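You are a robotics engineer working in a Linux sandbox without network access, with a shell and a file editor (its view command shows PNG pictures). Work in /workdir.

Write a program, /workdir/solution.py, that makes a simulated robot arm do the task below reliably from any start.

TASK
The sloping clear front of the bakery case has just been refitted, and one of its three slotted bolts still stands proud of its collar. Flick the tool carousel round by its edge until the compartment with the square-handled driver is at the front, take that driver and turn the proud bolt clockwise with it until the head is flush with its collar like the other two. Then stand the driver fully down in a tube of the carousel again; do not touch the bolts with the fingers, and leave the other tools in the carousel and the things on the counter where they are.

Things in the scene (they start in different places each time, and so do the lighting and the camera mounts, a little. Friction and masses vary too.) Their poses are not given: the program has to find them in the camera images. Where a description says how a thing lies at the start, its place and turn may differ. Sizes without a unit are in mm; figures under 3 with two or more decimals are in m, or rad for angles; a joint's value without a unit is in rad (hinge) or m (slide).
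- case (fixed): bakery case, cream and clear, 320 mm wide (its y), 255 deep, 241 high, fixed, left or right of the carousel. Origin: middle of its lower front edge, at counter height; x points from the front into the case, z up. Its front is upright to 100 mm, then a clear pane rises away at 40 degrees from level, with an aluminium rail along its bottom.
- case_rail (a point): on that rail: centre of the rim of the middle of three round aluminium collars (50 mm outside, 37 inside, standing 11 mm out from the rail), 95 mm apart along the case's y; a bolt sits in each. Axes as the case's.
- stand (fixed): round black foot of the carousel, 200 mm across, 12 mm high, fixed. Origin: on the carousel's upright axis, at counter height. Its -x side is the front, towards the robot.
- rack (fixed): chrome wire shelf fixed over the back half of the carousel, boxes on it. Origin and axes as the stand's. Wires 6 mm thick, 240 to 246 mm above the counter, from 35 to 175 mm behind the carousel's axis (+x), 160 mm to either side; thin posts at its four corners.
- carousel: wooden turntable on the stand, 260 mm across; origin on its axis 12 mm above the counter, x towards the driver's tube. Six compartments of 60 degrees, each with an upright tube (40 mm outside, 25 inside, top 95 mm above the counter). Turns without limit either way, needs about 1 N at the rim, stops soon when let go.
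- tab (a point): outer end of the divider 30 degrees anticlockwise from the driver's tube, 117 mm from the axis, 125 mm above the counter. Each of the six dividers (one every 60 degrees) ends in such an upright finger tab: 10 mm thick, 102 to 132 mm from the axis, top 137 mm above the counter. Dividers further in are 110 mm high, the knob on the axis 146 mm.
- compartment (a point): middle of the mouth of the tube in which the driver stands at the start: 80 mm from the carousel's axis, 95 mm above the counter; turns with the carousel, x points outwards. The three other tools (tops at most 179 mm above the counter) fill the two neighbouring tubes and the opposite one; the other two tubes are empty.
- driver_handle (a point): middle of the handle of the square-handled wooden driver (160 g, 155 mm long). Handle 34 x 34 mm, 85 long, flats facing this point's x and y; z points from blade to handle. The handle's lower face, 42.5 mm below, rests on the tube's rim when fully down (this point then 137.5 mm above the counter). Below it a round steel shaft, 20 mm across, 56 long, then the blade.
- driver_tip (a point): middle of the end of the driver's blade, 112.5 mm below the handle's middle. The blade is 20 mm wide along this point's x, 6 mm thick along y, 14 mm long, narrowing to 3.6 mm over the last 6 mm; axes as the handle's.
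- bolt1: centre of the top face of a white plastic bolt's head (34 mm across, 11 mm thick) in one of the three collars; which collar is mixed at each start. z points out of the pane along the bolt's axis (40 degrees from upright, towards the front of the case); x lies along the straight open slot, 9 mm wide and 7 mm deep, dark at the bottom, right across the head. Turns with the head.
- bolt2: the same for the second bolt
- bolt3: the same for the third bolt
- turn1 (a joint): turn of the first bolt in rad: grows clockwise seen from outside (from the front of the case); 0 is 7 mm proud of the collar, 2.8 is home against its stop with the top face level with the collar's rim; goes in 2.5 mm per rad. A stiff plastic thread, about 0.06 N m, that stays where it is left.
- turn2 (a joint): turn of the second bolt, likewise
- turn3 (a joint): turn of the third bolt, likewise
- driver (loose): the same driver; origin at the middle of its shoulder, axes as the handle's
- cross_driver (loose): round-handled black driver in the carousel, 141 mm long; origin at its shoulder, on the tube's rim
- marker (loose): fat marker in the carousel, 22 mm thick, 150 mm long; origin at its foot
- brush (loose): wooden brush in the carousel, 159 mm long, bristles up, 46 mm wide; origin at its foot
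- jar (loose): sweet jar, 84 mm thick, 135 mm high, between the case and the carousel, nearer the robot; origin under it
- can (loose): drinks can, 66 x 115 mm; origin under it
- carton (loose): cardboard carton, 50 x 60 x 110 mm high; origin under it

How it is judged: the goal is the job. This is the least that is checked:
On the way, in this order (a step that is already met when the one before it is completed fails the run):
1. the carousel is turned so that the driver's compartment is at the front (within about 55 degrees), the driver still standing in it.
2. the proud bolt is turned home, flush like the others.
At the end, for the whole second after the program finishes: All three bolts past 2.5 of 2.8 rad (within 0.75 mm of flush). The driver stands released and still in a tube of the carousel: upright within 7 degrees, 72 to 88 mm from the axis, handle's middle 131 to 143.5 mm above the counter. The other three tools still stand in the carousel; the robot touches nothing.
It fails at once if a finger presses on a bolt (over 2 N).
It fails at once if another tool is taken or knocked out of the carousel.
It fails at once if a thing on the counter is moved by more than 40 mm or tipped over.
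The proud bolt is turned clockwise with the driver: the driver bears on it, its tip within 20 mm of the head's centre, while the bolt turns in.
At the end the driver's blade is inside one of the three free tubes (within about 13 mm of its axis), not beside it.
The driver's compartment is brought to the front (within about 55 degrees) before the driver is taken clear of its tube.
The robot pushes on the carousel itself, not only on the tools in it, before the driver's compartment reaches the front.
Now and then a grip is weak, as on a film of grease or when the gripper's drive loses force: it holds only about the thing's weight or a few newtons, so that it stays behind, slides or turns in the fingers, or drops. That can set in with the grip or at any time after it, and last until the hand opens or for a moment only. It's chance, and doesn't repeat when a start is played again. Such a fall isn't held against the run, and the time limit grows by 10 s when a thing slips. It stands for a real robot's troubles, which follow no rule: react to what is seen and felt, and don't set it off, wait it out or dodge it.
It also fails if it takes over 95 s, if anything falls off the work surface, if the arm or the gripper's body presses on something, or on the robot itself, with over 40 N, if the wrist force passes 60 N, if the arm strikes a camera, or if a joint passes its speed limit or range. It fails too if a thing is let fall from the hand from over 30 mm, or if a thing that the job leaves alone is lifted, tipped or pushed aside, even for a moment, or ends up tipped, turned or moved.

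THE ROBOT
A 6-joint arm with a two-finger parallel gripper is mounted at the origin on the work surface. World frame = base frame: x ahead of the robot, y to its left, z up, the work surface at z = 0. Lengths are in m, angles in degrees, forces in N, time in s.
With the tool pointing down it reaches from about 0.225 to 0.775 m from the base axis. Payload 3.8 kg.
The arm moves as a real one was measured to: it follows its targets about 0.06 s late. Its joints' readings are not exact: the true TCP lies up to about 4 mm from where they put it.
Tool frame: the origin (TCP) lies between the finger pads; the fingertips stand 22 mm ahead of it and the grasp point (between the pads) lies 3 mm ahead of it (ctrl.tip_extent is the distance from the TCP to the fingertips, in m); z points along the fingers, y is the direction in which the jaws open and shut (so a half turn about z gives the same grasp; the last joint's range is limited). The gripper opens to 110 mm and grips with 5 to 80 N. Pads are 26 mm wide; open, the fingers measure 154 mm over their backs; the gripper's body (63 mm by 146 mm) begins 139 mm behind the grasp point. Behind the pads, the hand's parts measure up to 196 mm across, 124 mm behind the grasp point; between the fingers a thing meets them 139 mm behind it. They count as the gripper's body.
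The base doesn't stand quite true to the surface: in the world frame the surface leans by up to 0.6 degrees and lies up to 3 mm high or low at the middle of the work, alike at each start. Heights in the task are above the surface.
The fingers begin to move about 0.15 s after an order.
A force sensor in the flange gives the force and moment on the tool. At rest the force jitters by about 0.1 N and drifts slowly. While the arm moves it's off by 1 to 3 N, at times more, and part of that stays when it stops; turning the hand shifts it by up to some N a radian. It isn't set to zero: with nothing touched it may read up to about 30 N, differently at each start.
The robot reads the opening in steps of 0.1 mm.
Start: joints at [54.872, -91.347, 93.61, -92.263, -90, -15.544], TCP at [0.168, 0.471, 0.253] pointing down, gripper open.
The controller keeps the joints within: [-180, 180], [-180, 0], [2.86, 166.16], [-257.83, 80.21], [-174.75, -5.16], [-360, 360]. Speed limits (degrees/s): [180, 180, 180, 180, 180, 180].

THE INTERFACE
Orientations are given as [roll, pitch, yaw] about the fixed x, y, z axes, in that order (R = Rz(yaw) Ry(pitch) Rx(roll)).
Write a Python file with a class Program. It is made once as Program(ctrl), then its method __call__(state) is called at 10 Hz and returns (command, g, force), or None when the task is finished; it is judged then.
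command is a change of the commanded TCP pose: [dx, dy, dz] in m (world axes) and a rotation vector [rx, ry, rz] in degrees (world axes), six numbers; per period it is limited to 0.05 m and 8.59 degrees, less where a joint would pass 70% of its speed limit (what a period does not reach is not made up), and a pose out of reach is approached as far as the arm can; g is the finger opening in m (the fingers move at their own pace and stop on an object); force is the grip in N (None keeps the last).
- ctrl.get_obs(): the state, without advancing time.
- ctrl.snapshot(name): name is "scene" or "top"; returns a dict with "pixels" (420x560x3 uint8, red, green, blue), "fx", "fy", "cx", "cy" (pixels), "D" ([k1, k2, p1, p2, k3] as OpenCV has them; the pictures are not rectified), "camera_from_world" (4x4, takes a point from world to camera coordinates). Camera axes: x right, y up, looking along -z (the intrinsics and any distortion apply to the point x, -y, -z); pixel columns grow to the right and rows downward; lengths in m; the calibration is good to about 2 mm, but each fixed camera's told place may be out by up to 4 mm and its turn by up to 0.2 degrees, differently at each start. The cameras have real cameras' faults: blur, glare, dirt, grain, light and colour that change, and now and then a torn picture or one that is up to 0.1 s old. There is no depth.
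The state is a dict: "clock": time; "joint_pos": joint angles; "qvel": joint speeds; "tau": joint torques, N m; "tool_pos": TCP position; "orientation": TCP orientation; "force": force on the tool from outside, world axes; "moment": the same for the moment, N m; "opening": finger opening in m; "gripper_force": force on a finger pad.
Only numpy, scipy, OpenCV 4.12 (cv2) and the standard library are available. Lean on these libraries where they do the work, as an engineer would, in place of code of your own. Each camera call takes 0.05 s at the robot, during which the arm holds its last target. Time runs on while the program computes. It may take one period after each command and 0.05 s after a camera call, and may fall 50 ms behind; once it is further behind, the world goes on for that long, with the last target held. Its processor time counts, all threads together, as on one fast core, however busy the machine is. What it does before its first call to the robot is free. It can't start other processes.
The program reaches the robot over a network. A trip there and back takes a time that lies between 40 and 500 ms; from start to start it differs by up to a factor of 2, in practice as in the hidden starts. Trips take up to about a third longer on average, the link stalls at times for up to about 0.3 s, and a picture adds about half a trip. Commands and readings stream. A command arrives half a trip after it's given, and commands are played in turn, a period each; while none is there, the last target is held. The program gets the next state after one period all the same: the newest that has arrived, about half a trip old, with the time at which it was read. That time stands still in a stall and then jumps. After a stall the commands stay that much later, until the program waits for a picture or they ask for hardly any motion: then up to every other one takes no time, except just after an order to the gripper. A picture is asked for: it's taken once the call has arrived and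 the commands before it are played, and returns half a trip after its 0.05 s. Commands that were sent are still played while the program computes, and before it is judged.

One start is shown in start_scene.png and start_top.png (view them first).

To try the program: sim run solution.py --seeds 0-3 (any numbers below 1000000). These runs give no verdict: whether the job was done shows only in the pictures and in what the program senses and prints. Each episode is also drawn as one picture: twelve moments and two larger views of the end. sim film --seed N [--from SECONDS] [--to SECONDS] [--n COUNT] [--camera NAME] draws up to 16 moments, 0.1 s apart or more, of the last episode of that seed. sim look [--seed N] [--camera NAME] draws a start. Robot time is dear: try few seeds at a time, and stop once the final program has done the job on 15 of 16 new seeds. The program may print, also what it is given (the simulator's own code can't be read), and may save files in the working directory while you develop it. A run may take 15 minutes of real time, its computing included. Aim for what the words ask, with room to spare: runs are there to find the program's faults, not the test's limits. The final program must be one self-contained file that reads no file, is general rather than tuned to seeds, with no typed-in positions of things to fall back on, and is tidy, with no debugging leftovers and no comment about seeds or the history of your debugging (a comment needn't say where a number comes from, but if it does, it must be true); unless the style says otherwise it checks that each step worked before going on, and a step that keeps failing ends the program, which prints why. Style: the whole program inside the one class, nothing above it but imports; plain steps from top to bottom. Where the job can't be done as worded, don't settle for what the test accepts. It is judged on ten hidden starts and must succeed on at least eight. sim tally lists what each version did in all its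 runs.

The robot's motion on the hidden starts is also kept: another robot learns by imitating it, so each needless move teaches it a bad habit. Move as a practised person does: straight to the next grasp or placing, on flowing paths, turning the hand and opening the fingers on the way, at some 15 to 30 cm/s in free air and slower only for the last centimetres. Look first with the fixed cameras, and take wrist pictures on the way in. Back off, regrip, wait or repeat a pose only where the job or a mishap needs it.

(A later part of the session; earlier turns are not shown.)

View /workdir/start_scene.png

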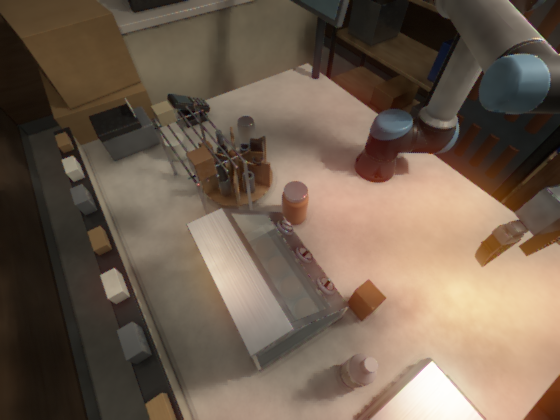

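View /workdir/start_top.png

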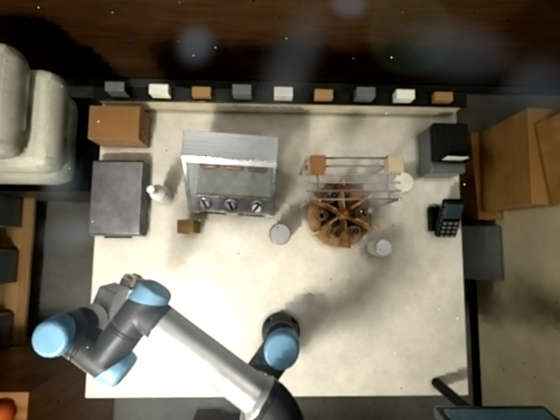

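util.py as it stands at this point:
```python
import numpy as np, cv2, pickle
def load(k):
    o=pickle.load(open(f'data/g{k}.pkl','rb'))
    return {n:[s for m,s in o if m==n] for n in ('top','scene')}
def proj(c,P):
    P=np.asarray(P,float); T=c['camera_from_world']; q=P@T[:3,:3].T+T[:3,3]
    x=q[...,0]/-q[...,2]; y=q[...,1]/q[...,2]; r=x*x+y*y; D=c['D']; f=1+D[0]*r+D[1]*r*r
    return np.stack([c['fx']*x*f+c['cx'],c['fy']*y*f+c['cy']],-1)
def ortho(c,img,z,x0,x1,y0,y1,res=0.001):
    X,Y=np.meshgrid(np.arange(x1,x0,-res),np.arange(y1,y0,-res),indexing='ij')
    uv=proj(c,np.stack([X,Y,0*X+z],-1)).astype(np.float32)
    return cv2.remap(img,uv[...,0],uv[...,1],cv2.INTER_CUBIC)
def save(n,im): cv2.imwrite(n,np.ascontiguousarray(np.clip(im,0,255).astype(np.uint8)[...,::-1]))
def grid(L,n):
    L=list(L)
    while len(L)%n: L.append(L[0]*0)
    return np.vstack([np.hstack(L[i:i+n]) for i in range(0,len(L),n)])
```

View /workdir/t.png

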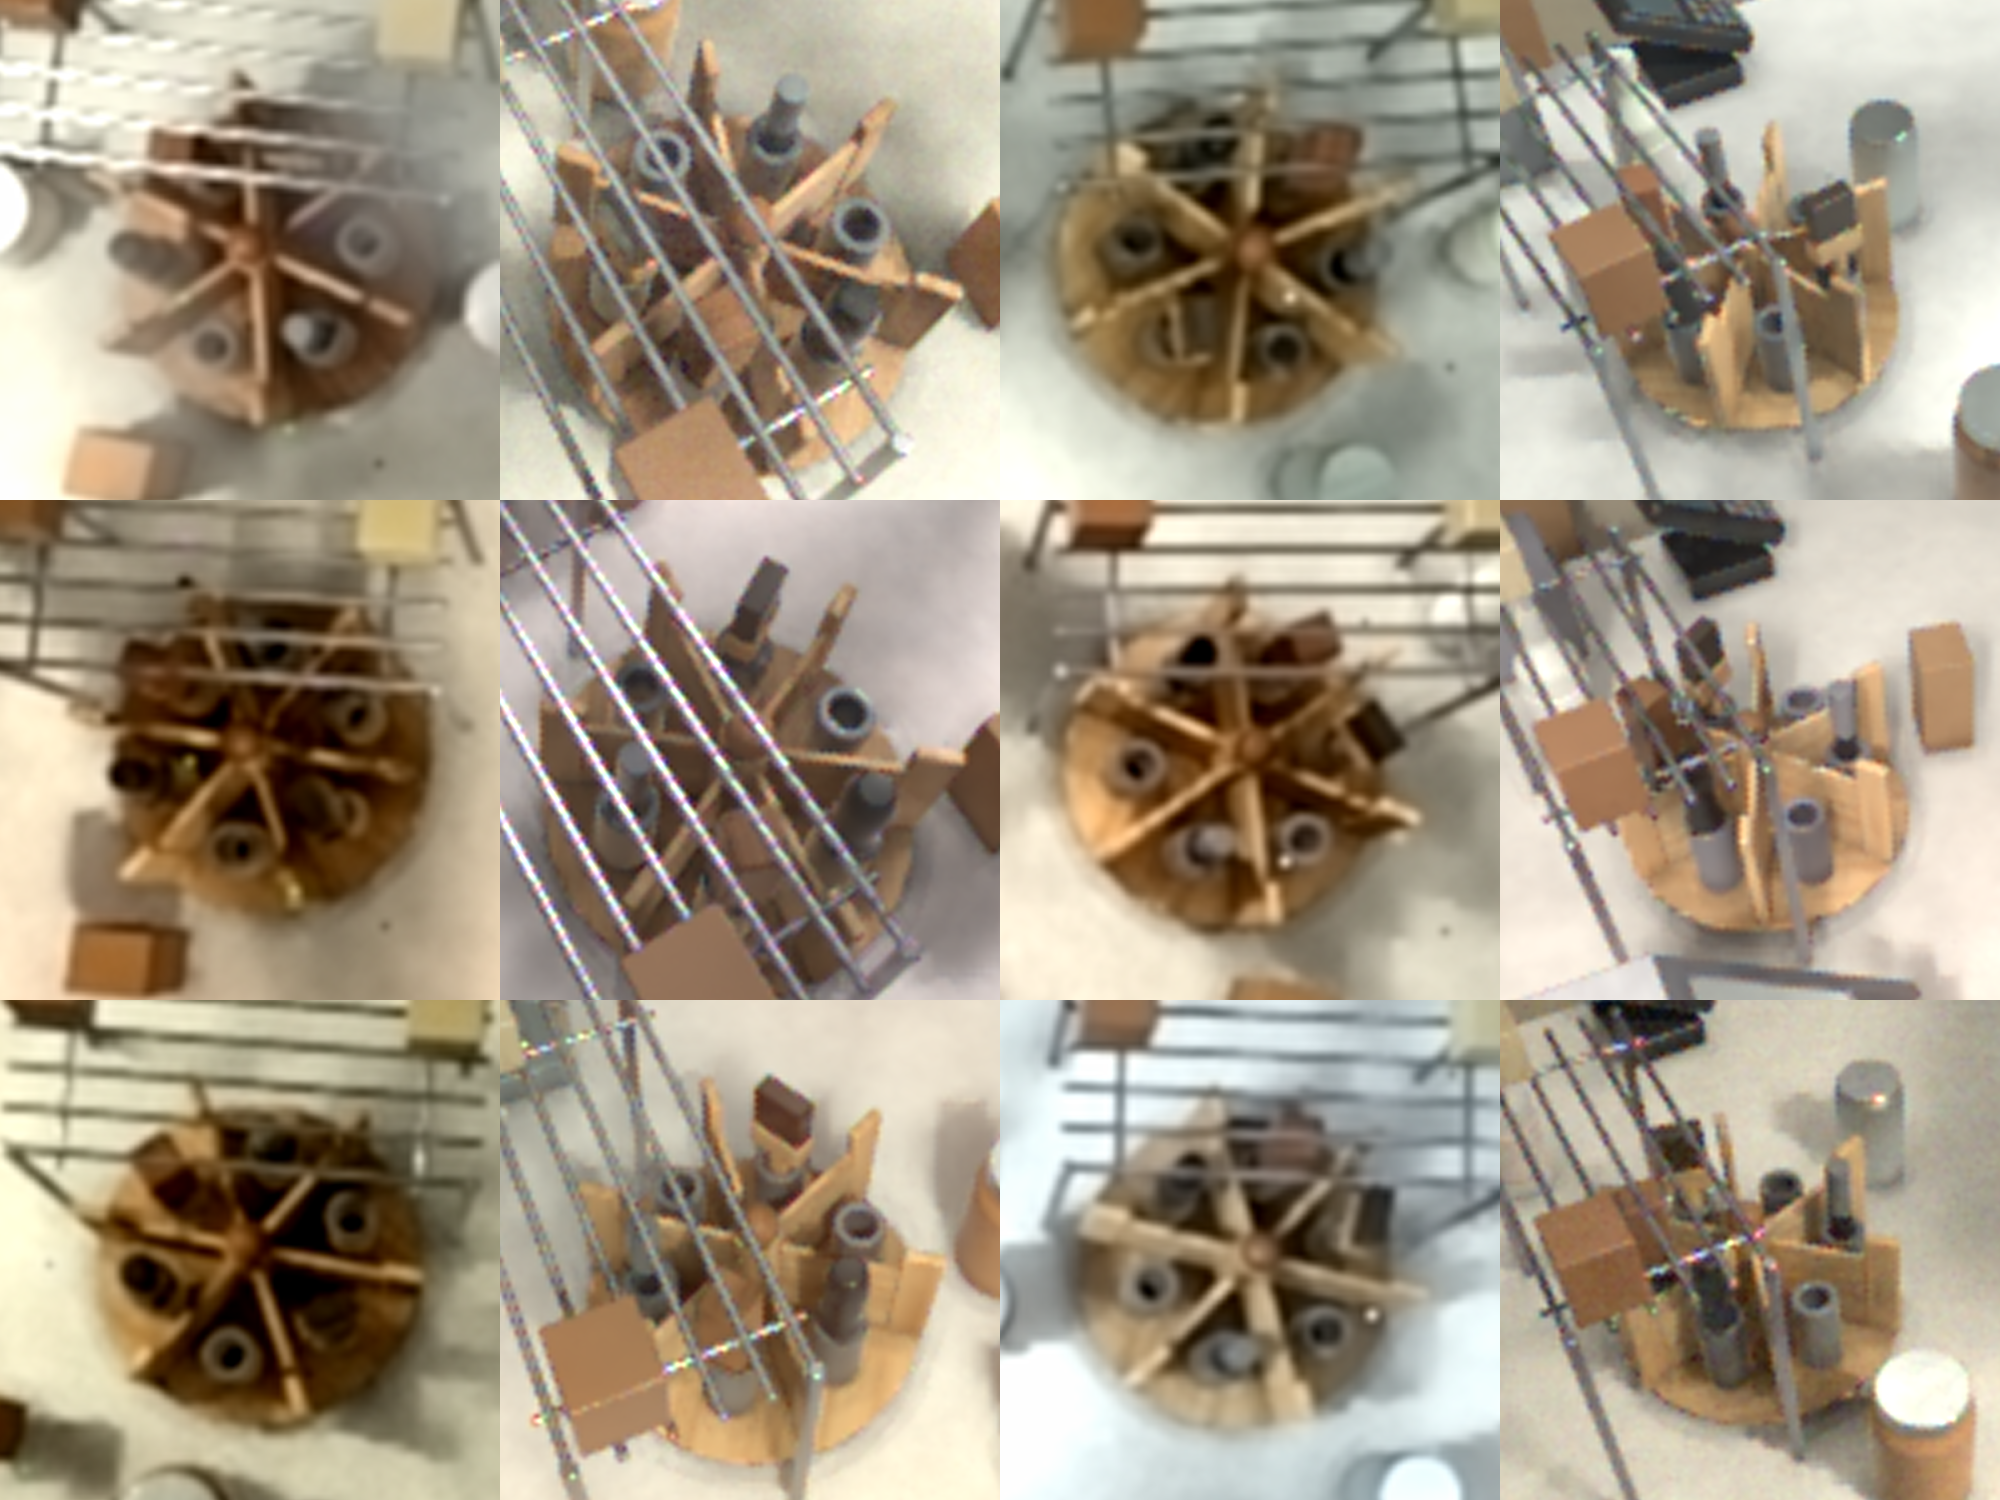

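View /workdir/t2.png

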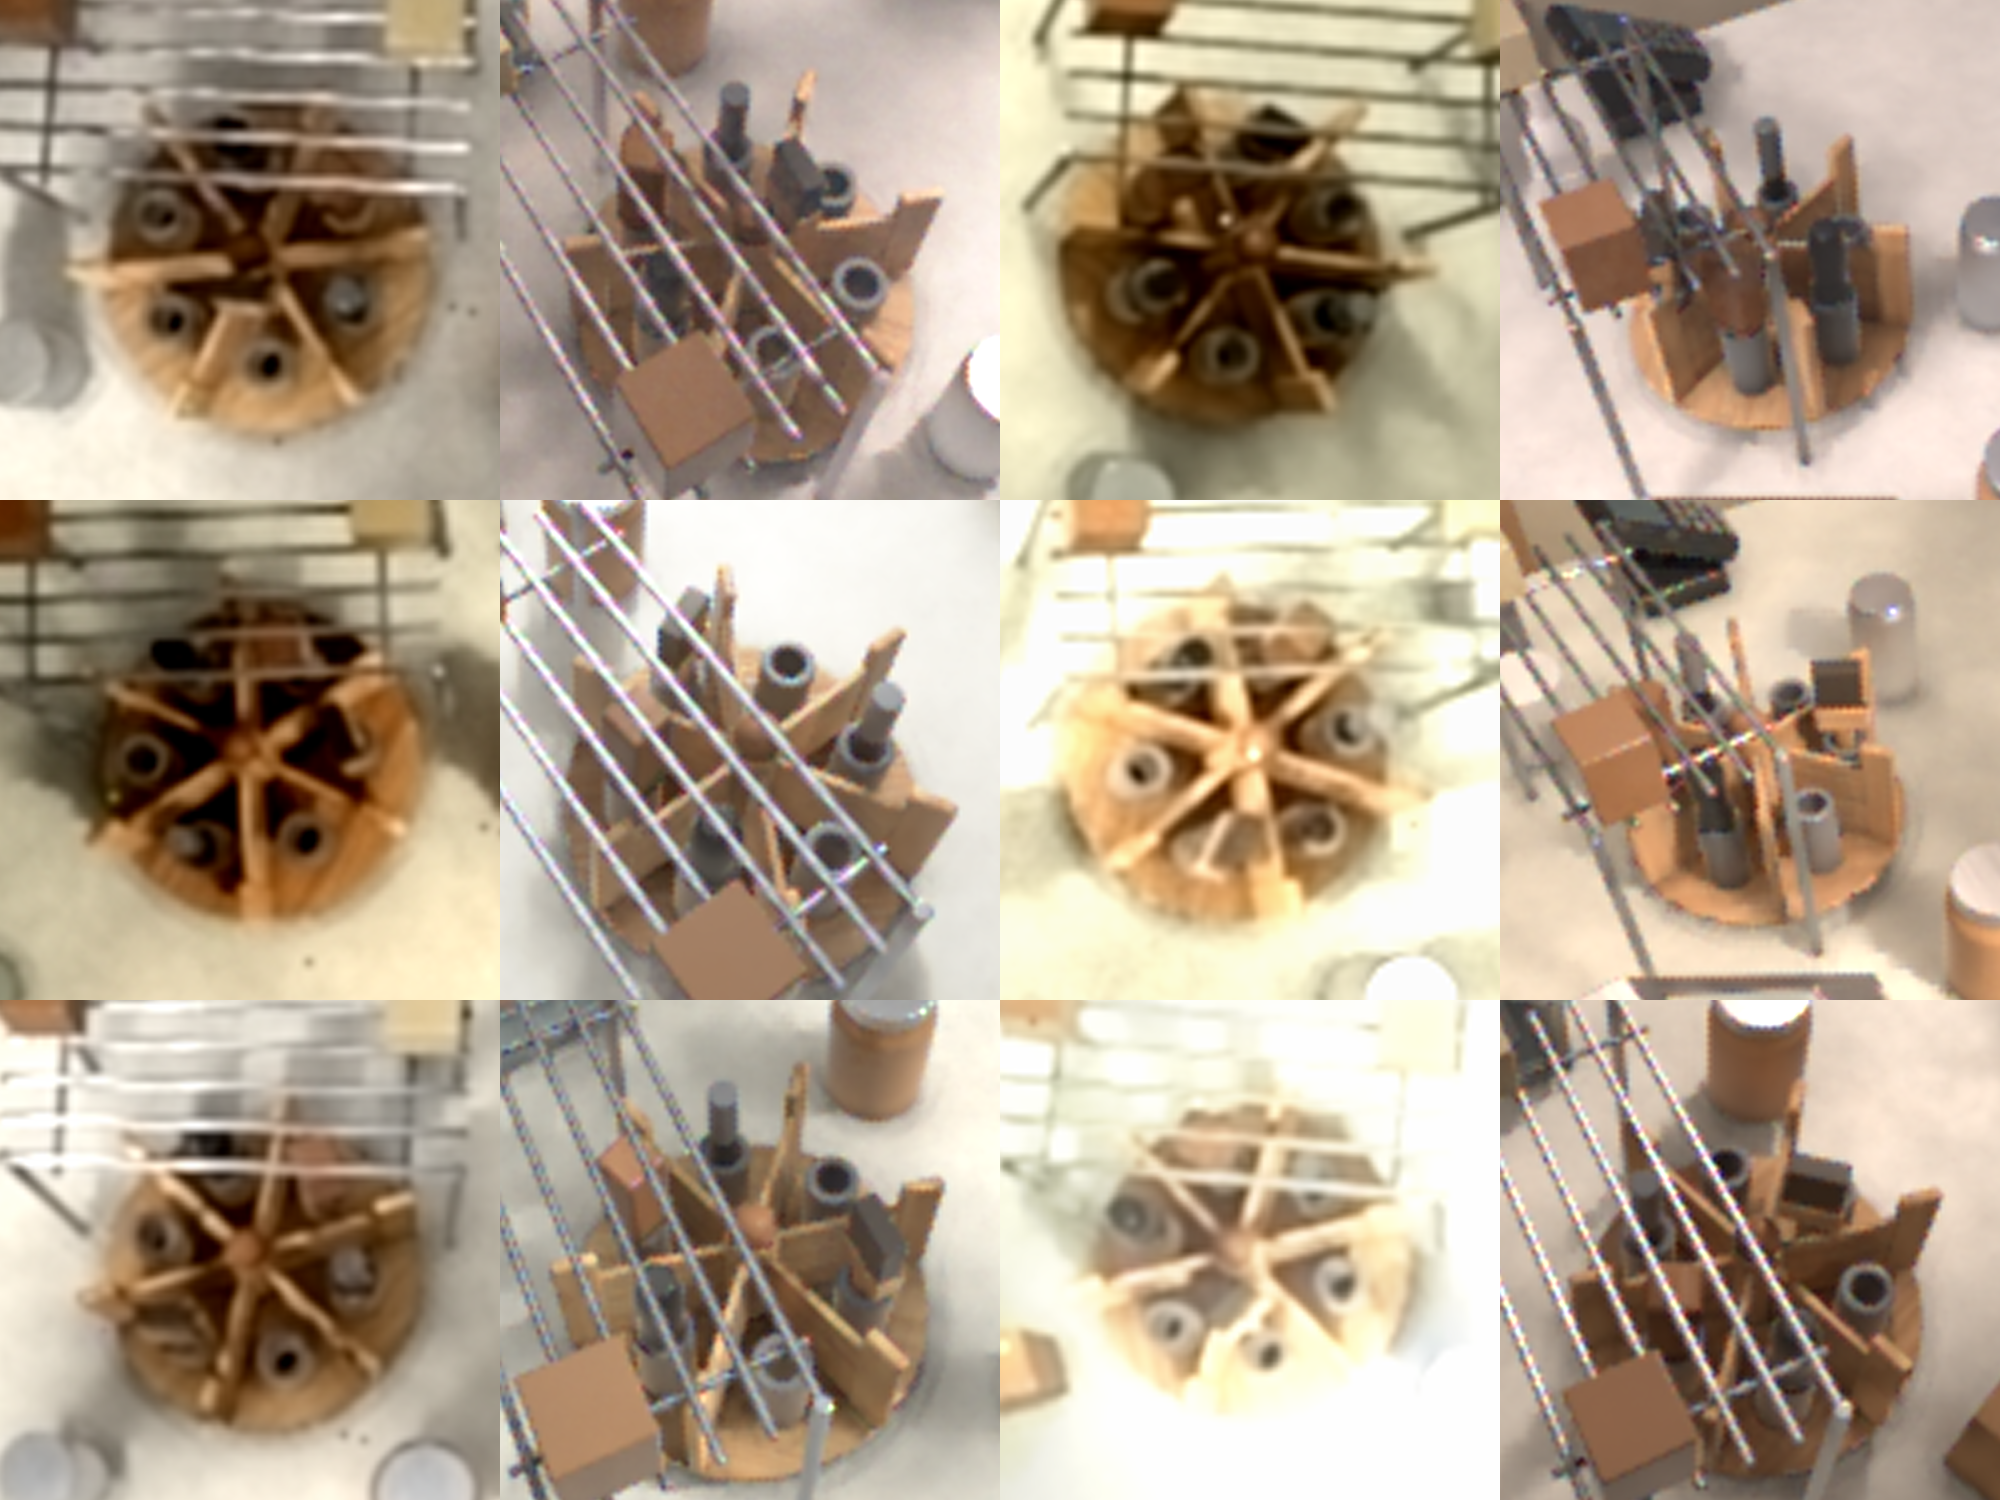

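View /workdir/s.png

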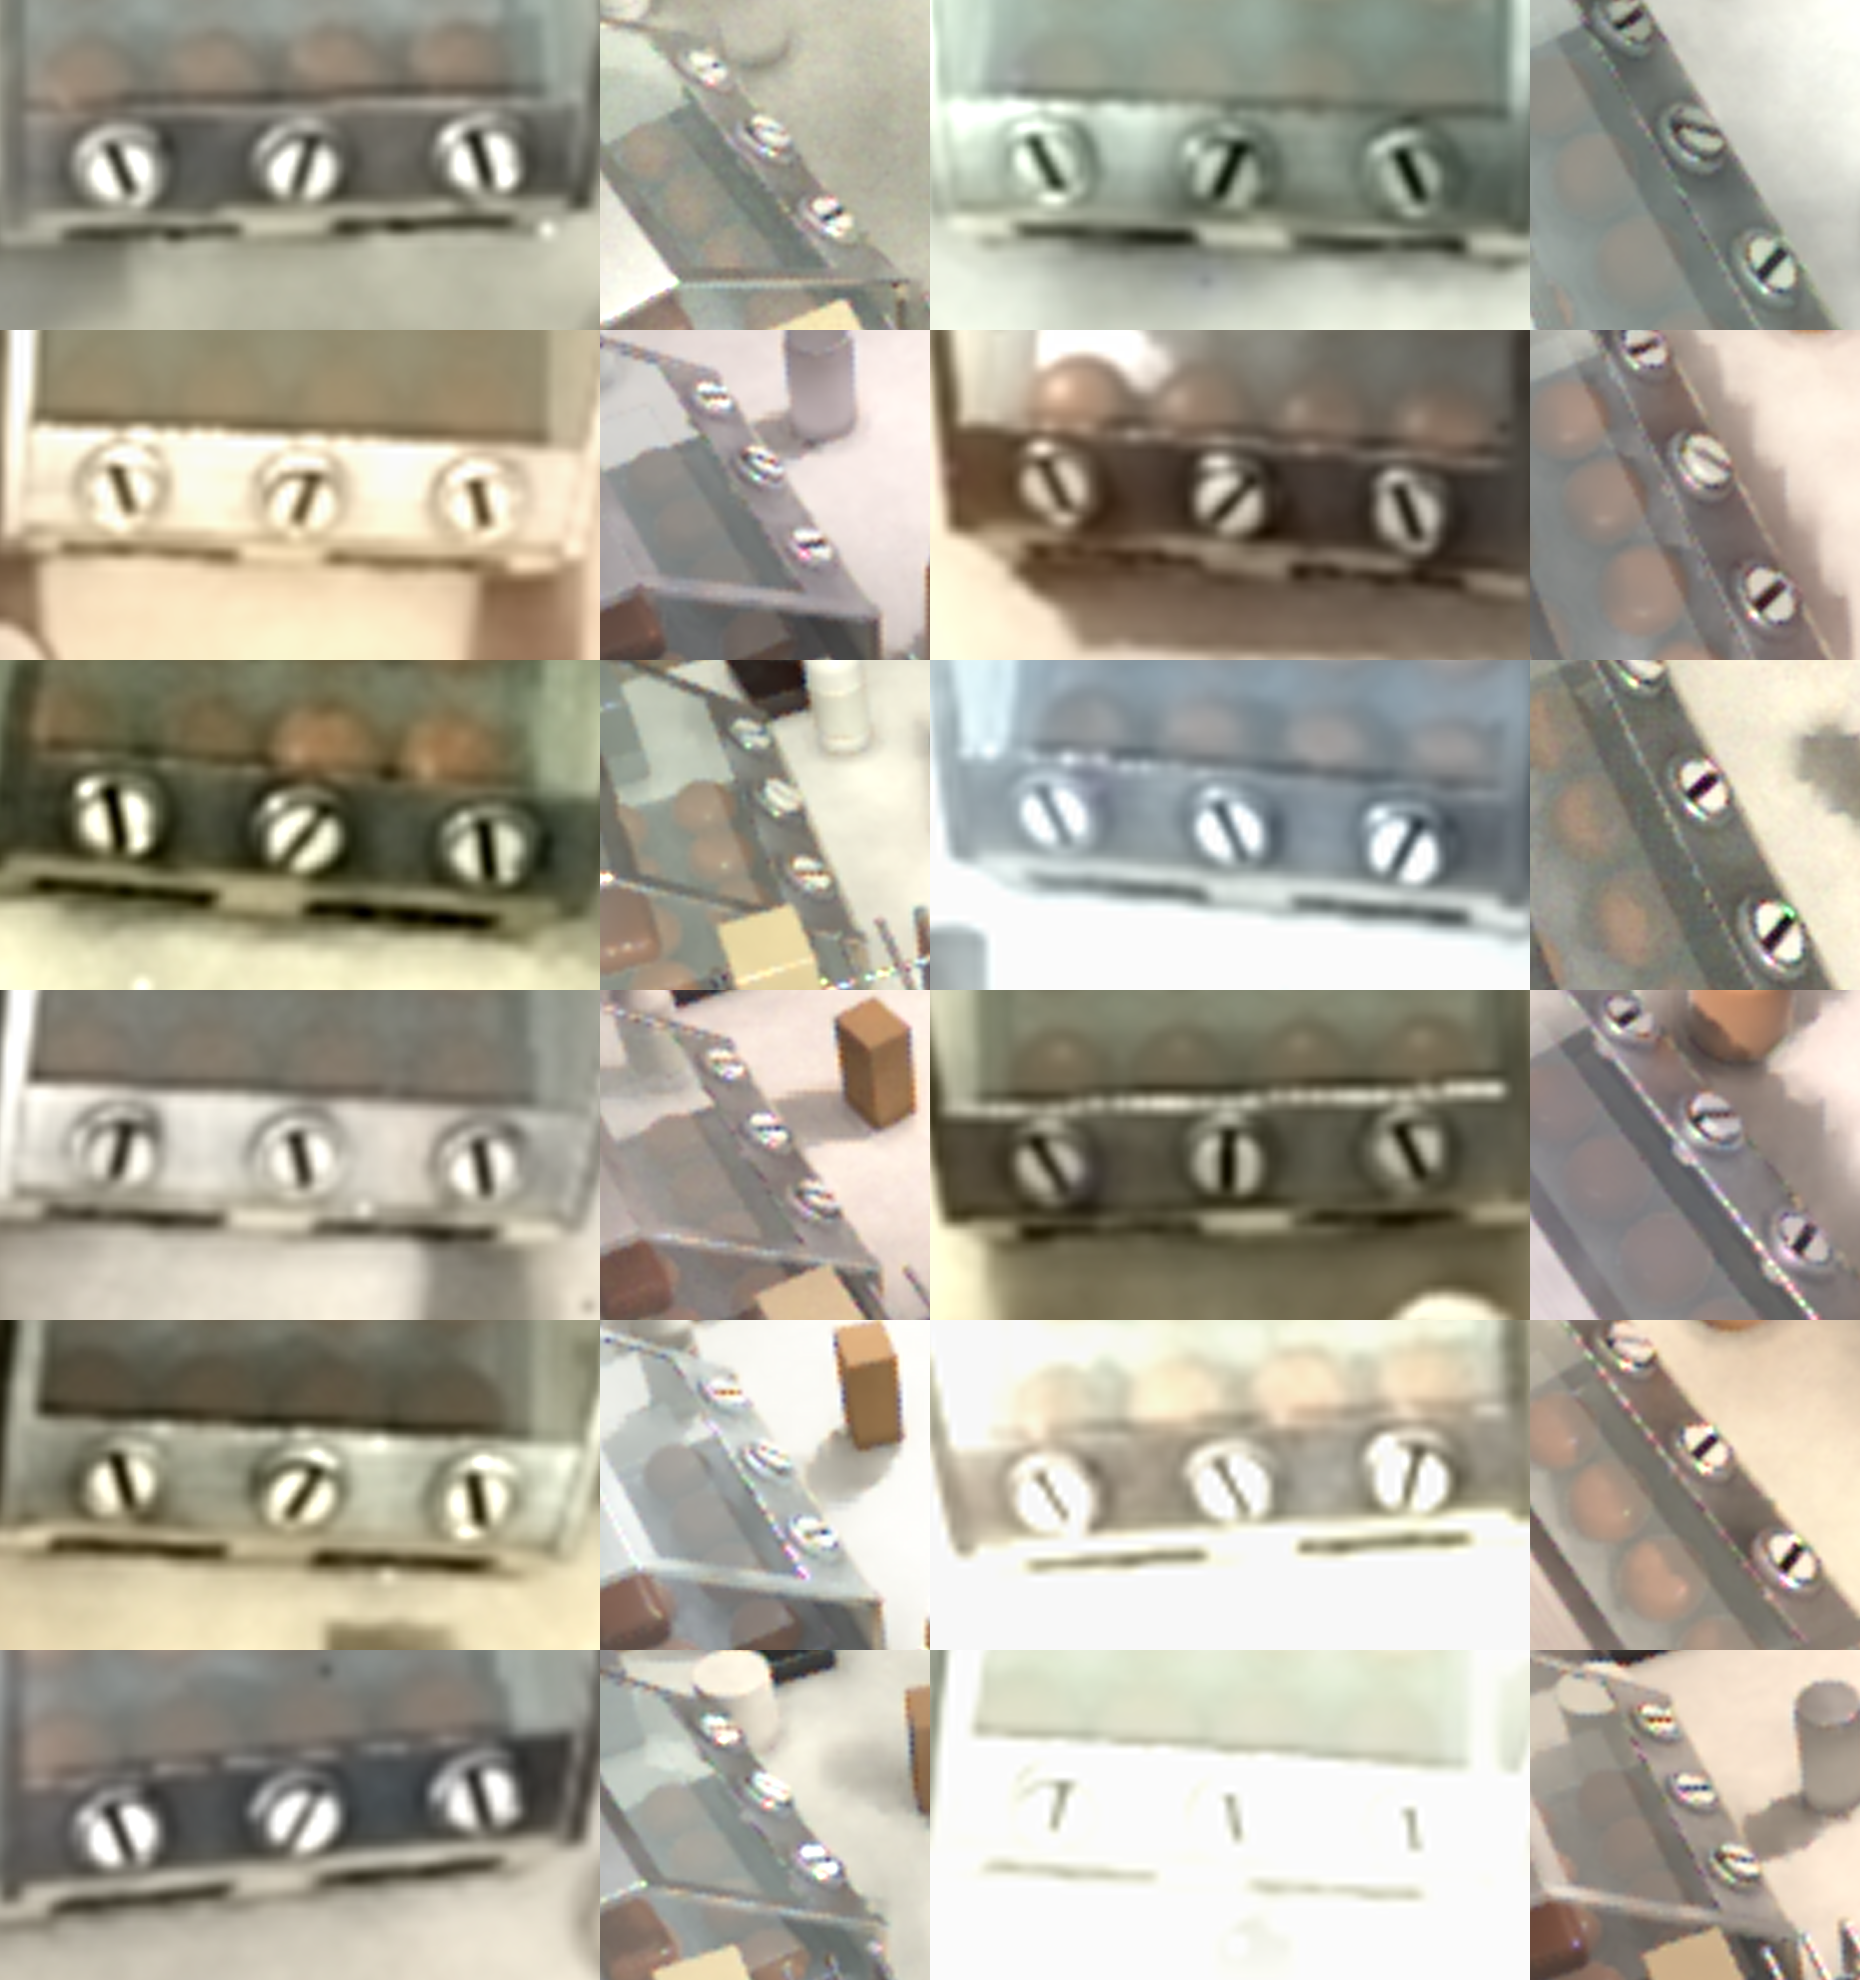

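```bash
cd /workdir; cat > vis.py <<'E'
import numpy as np, cv2
from scipy.spatial.transform import Rotation
class V:
    RAIL_Z=0.127
    SLOPE=np.radians(40); HOME=2.8
    # ---- cameras
    def make_view(self, shots):
        view=dict(shots[0])
        rgb=np.median([s['pixels'] for s in shots],axis=0).astype(np.float32)
        T=view['camera_from_world']
        view['eye']=-T[:3,:3].T@T[:3,3]
        view['shift']=np.zeros(2)
        view['rgb']=rgb
        log=np.log(rgb+12)
        view['grey']=rgb.mean(2,keepdims=True)
        view['tone']=np.dstack([log.mean(2),2*(log[...,0]-log[...,2]),3*(log[...,0]-log[...,1])])
        return view
    @staticmethod
    def project(view,points):
        T=view['camera_from_world']
        q=np.asarray(points)@T[:3,:3].T+T[:3,3]
        x,y=-q[...,0]/q[...,2],q[...,1]/q[...,2]
        k1,k2,p1,p2,k3=view['D']; r=x*x+y*y; f=1+r*(k1+r*(k2+r*k3))
        u=x*f+2*p1*x*y+p2*(r+2*x*x); v=y*f+p1*(r+2*y*y)+2*p2*x*y
        return np.stack([view['fx']*u+view['cx'],view['fy']*v+view['cy']],-1)+view['shift']
    def sample(self,view,image,points):
        uv=self.project(view,points).astype(np.float32)
        return cv2.remap(image,uv,None,cv2.INTER_LINEAR,borderMode=cv2.BORDER_REPLICATE)
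    @staticmethod
    def rz(a):
        c,s=np.cos(a),np.sin(a); return np.array([[c,-s,0],[s,c,0],[0,0,1]])
    RING=np.array([[np.cos(a),np.sin(a),0] for a in np.arange(24)*np.pi/12])
    SQ=np.array([[1,1,0],[-1,1,0],[-1,-1,0],[1,-1,0]])
    def disc(self,x,y,z,r): return self.RING*r+(x,y,z)
    def rect(self,x,y,z,hx,hy): return self.SQ*(hx,hy,0)+(x,y,z)
    @staticmethod
    def prism(face,depth): return np.vstack([face,face-(0,0,depth)])
    def paint(self,view,box,shapes,S):
        (u0,v0),(w,h)=box
        uv=self.project(view,np.vstack([p for _,p in shapes]))
        uv=np.round(((uv-(u0,v0)+0.5)*S-0.5)*16).astype(np.int32)
        out=np.zeros((h*S,w*S),np.uint8); i=0
        for label,p in shapes:
            cv2.fillConvexPoly(out,cv2.convexHull(uv[i:i+len(p)]),int(label),cv2.LINE_8,4); i+=len(p)
        return out
    def window(self,view,region,S=4):
        uv=self.project(view,np.vstack(region))
        lo=np.clip(np.floor(uv.min(0))-2,0,(552,412)).astype(int); hi=np.clip(np.ceil(uv.max(0))+3,lo+8,(560,420)).astype(int)
        box=(lo,hi-lo)
        return box,self.paint(view,box,[(1,p) for p in region],1)>0
    def fit(self,views,model,p0,prior,steps,region,channel,rounds,S=3,blur=0.8,shift=0.,dbg=None,hp=4):
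        """returns p, cost"""
        p0=np.array(p0,float); n=len(p0); m=n+2*len(views)
        mean=np.r_[p0,np.zeros(m-n)]; p=mean.copy()
        inv=1/np.r_[prior,np.full(m-n,shift+1e-6)]**2
        base=[v['shift'].copy() for v in views]
        wins=[self.window(v,region) for v in views]
        free=[i for i in range(n) if steps[i]]
        for it in range(rounds+1):
            H=np.diag(inv); g=inv*(mean-p); cost=[]
            for k,(view,(box,mask)) in enumerate(zip(views,wins)):
                view['shift']=base[k]+p[n+2*k:n+2*k+2]
                (u0,v0),(w,h)=box
                wt=mask.astype(np.float32)[...,None]
                norm=cv2.GaussianBlur(wt,(0,0),hp)[...,None]+1e-6
                def soften(im): return cv2.GaussianBlur(cv2.resize(im,(w,h),interpolation=cv2.INTER_AREA),(0,0),blur).reshape(h,w,-1)
                def detail(im): return (im-0.8*cv2.GaussianBlur(im*wt,(0,0),hp).reshape(h,w,-1)/norm)[mask]
                labels=self.paint(view,box,model(p[:n],view['eye']),S)
                N=int(labels.max())+1
                A=detail(np.dstack([soften((labels==i).astype(np.float32)) for i in range(N)]))
                img=view[channel][v0:v0+h,u0:u0+w]
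                avg=img[mask].mean(0)
                b=detail(img-avg)
                col=np.linalg.solve(A.T@A+0.3*np.eye(N),A.T@b)
                r=b-A@col; e=(r*r).sum(1); s2=np.median(e)+1e-9
                cost.append(np.log(np.mean(np.sqrt(e))/np.mean(np.sqrt((b*b).sum(1)))))
                lut=np.zeros((256,b.shape[1]),np.float32); lut[:N]=col
                if it==rounds:
                    if dbg is not None: dbg.append((view,box,labels,soften(lut[labels])+avg,mask))
                    continue
                W=np.repeat(1/(s2+e/4),b.shape[1])/6
                def render(q): return soften(np.take(lut,self.paint(view,box,model(q,view['eye']),S),axis=0))
                J=np.zeros((r.size,m))
                for i in free:
                    d=np.eye(n)[i]*steps[i]
                    J[:,i]=detail(render(p[:n]+d)-render(p[:n]-d)).ravel()/(2*steps[i])
                if shift:
                    gy,gx=np.gradient(soften(np.take(lut,labels,axis=0)),axis=(0,1))
                    J[:,n+2*k]=-detail(gx).ravel(); J[:,n+2*k+1]=-detail(gy).ravel()
                H+=J.T@(J*W[:,None]); g+=J.T@(W*r.ravel())
            if it<rounds: p+=1.3*np.linalg.solve(H,g); self.cov=np.linalg.inv(H)
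        return p[:n],np.array(cost)

    # ---- carousel
    def carousel_model(self,p,eye,tools=True):
        x,y,angle,yaw,twist=p; c=np.array([x,y,0])
        parts=[]
        for k in range(6):
            a=angle+k*np.pi/3
            tube=[(6,self.prism(self.disc(.08,0,.095,.02),.075)),(7,self.disc(.08,0,.095,.02)),(8,self.disc(.08,0,.095,.0125))]
            if tools and k==0:
                top=self.rect(0,0,.18,.017,.017)@self.rz(twist).T+(.08,0,0)
                tube+=[(11,self.prism(top,.085)),(12,top)]
            elif tools and k in (1,3,5):
                tube+=[(13+k//2,self.prism(self.disc(.08,0,.172,.013),.077))]
            parts.append((a,tube))
            a+=np.pi/6
            side=2+int(np.sin(a-np.arctan2(eye[1]-y,eye[0]-x))>0)
            low,tab=self.rect(.056,0,.11,.046,.004),self.rect(.117,0,.137,.015,.005)
            parts.append((a,[(side,self.prism(low,.09)),(4,low),(side,self.prism(tab,.117)),(4,tab)]))
        azimuth=np.arctan2(eye[1]-y,eye[0]-x)
        parts.sort(key=lambda s:np.cos(s[0]-azimuth))
        shapes=[(1,self.prism(self.disc(x,y,.022,.13),.01))]
        for a,group in parts:
            R=self.rz(a).T; shapes+=[(l,q@R+c) for l,q in group]
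        shapes.append((5,self.prism(self.disc(x,y,.14,.014),.018)))
        R=self.rz(yaw).T
        shapes+=[(9,self.prism(self.rect(d,0,.245,.002,.16),.004)@R+c) for d in np.linspace(.035,.175,self.NW)]
        return shapes
    NW=6
    def grid(self,step):
        X,Y=np.meshgrid(np.arange(.25,.8,step),np.arange(-.55,.55,step),indexing='ij')
        return np.dstack([X,Y,0*X])
    def rough_carousel(self,views):
        G=self.grid(.004); score=0
        i=np.arange(-45,46)*.004; r=np.hypot(*np.meshgrid(i,i))
        K=((r<.125)/(r<.125).sum()-((r>.14)&(r<.18))/((r>.14)&(r<.18)).sum()).astype(np.float32)
        for v in views:
            warm=self.sample(v,np.ascontiguousarray(v['tone'][...,1]),G+(0,0,.05))
            warm=np.clip(warm-np.median(warm),0,1)
            score=score+cv2.filter2D(warm,-1,K)
        return G[np.unravel_index(score.argmax(),score.shape)][:2]
E
cat > t1.py <<'E'
from util import *; from vis import V; import time,sys
cv2.setNumThreads(1)
s=V(); L=[]
def show(dbg,S=4):
    out=[]
    for view,((u0,v0),(w,h)),labels,pred,mask in dbg:
        im=view['rgb'][v0:v0+h,u0:u0+w]; im=im/np.percentile(im,99)*255
        sc=480/max(w,h); im=cv2.resize(im,None,fx=sc,fy=sc,interpolation=cv2.INTER_CUBIC)
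        lb=cv2.resize(labels,im.shape[1::-1],interpolation=cv2.INTER_NEAREST)
        e=(lb!=np.roll(lb,1,0))|(lb!=np.roll(lb,1,1)); im[e]=im[e]*.4+np.array([0,150,150])
        o=np.zeros((480,480,3)); o[:im.shape[0],:im.shape[1]]=im[:480,:480]; out.append(o)
    return out
if __name__=='__main__':
  for k in range(12):
    d=load(k); views=[s.make_view(d[n][:1]) for n in ('top','scene')]
    t=time.time()
    x,y=s.rough_carousel(views)
    region=[s.prism(s.disc(x,y,.15,.15),.15)]
    bare=lambda p,e:s.carousel_model(p,e,False)
    ang=np.radians(np.arange(0,60,7.5))
    c=[s.fit(views,bare,[x,y,a,0,0],[1]*5,[0]*5,region,'tone',0,S=2,blur=1.5)[1].sum() for a in ang]
    p,_=s.fit(views,bare,[x,y,ang[np.argmin(c)],0,0],[.02,.02,.3,.1,1],[.003,.003,.04,.03,0],region,'tone',4,S=2,blur=1.2)
    c6=np.array([s.fit(views,s.carousel_model,p+[0,0,i*np.pi/3,0,0],[1]*5,[0]*5,region,'tone',0,S=2)[1] for i in range(6)])
    p[2]+=np.argmin(c6.sum(1))*np.pi/3
    dbg=[]
    p2,cf=s.fit(views,s.carousel_model,p,[.02,.02,.3,.1,.3],[.002,.002,.025,.02,.2],region,'tone',4,shift=.8,dbg=dbg)
    print(k,np.round([x,y],3),np.round(p[:2],3),np.round(p2[:2],4),np.degrees(p2[2:]).round(1),cf.round(2),[v['shift'].round(1) for v in views],round(time.time()-t,2))
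    print('   ',np.round(c,2),(c6-c6.min(0)).T.round(3).tolist())
    L+=show(dbg)
  save('t.png',grid(L[:12],4));save('t2.png',grid(L[12:],4))
E
OMP_NUM_THREADS=1 python3 t1.py
```

View /workdir/t.png

```text
0 [0.49 0.27] [0.485 0.269] [0.4867 0.2689] [ 36.2  -5.3 -18.1] [-0.25 -0.31] [array([-0.4,  0.4]), array([ 0.6, -0.9])] 0.51
    [-0.13 -0.13 -0.14 -0.14 -0.18 -0.24 -0.14 -0.13] [[0.0, 0.027, 0.012, 0.031, 0.011, 0.025], [0.0, 0.036, 0.027, 0.037, 0.025, 0.032]]
1 [ 0.53  -0.254] [ 0.53  -0.263] [ 0.5305 -0.2682] [324.    4.9  16.6] [-0.35 -0.4 ] [array([-1.4,  0.6]), array([-1. ,  0.8])] 0.39
    [-0.21 -0.2  -0.25 -0.31 -0.32 -0.24 -0.24 -0.24] [[0.023, 0.036, 0.018, 0.034, 0.027, 0.0], [0.053, 0.012, 0.043, 0.017, 0.058, 0.0]]
2 [0.49 0.27] [0.488 0.27 ] [0.488  0.2719] [49.  -4.7  7.1] [-0.33 -0.39] [array([0.4, 0.6]), array([-0.6, -0.8])] 0.52
    [-0.24 -0.23 -0.26 -0.26 -0.24 -0.25 -0.33 -0.32] [[0.0, 0.018, 0.013, 0.004, 0.013, 0.002], [0.0, 0.046, 0.024, 0.047, 0.033, 0.048]]
3 [ 0.554 -0.254] [ 0.553 -0.264] [ 0.5528 -0.2672] [336.    0.9  13.8] [-0.29 -0.4 ] [array([-0.8, -0.1]), array([0.2, 0.8])] 0.45
    [-0.18 -0.19 -0.16 -0.18 -0.29 -0.39 -0.21 -0.18] [[0.039, 0.029, 0.041, 0.029, 0.028, 0.0], [0.083, 0.034, 0.091, 0.022, 0.056, 0.0]]
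4 [0.514 0.098] [0.508 0.098] [0.5063 0.0966] [48.7 -4.6 -7.1] [-0.32 -0.41] [array([ 0. , -1.4]), array([0.3, 0.5])] 0.5
    [-0.24 -0.24 -0.26 -0.24 -0.24 -0.27 -0.39 -0.32] [[0.0, 0.022, 0.014, 0.02, 0.019, 0.02], [0.0, 0.075, 0.051, 0.046, 0.022, 0.082]]
5 [ 0.526 -0.202] [ 0.523 -0.211] [ 0.5235 -0.2146] [345.1  -3.   -7.9] [-0.29 -0.23] [array([-0.8,  0.2]), array([-0.7, -0.4])] 0.39
    [-0.16 -0.16 -0.17 -0.16 -0.16 -0.18 -0.25 -0.2 ] [[0.029, 0.031, 0.034, 0.023, 0.023, 0.0], [0.038, 0.016, 0.04, 0.016, 0.031, 0.0]]
6 [0.482 0.182] [0.479 0.18 ] [0.4797 0.182 ] [307.1  -1.1  17.8] [-0.28 -0.34] [array([0. , 0.3]), array([-0.3, -0.7])] 0.64
    [-0.31 -0.42 -0.3  -0.26 -0.27 -0.27 -0.25 -0.26] [[0.029, 0.003, 0.024, 0.009, 0.016, 0.0], [0.02, 0.028, 0.043, 0.025, 0.032, 0.0]]
7 [ 0.47  -0.266] [ 0.473 -0.282] [ 0.4743 -0.2859] [ 53.4  -2.9 -23.6] [-0.32 -0.46] [array([-0.7, -0.7]), array([ 1.6, -0.2])] 0.43
    [-0.27 -0.18 -0.16 -0.2  -0.2  -0.16 -0.17 -0.27] [[0.0, 0.024, 0.019, 0.029, 0.012, 0.025], [0.0, 0.08, 0.057, 0.082, 0.017, 0.064]]
8 [0.486 0.238] [0.484 0.232] [0.484  0.2319] [335.3   3.2   9.8] [-0.18 -0.48] [array([-0.5,  0. ]), array([-0., -0.])] 0.47
    [-0.24 -0.25 -0.22 -0.22 -0.25 -0.32 -0.24 -0.22] [[0.023, 0.007, 0.024, 0.011, 0.022, 0.0], [0.054, 0.032, 0.073, 0.025, 0.05, 0.0]]
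9 [ 0.51  -0.262] [ 0.509 -0.269] [ 0.51   -0.2729] [342.1   1.  -21.4] [-0.23 -0.31] [array([-0.6,  0. ]), array([ 0.7, -0.7])] 0.39
    [-0.18 -0.18 -0.17 -0.19 -0.19 -0.27 -0.32 -0.2 ] [[0.011, 0.019, 0.017, 0.012, 0.013, 0.0], [0.059, 0.028, 0.05, 0.025, 0.062, 0.0]]
10 [0.57  0.142] [0.573 0.138] [0.5745 0.1377] [315.6  -4.1 -19.5] [-0.3  -0.42] [array([-0.2,  0.8]), array([0. , 0.6])] 0.47
    [-0.24 -0.26 -0.35 -0.29 -0.24 -0.23 -0.25 -0.24] [[0.014, 0.008, 0.015, 0.016, 0.017, 0.0], [0.04, 0.034, 0.031, 0.031, 0.044, 0.0]]
11 [0.518 0.17 ] [0.509 0.165] [0.5031 0.1619] [14.6 -5.6  3.9] [-0.25 -0.38] [array([-0.5, -0.6]), array([-1.,  0.])] 0.44
    [-0.16 -0.21 -0.25 -0.21 -0.17 -0.16 -0.16 -0.17] [[0.0, 0.009, 0.008, 0.001, 0.009, 0.006], [0.0, 0.01, 0.007, 0.02, 0.001, 0.008]]
```

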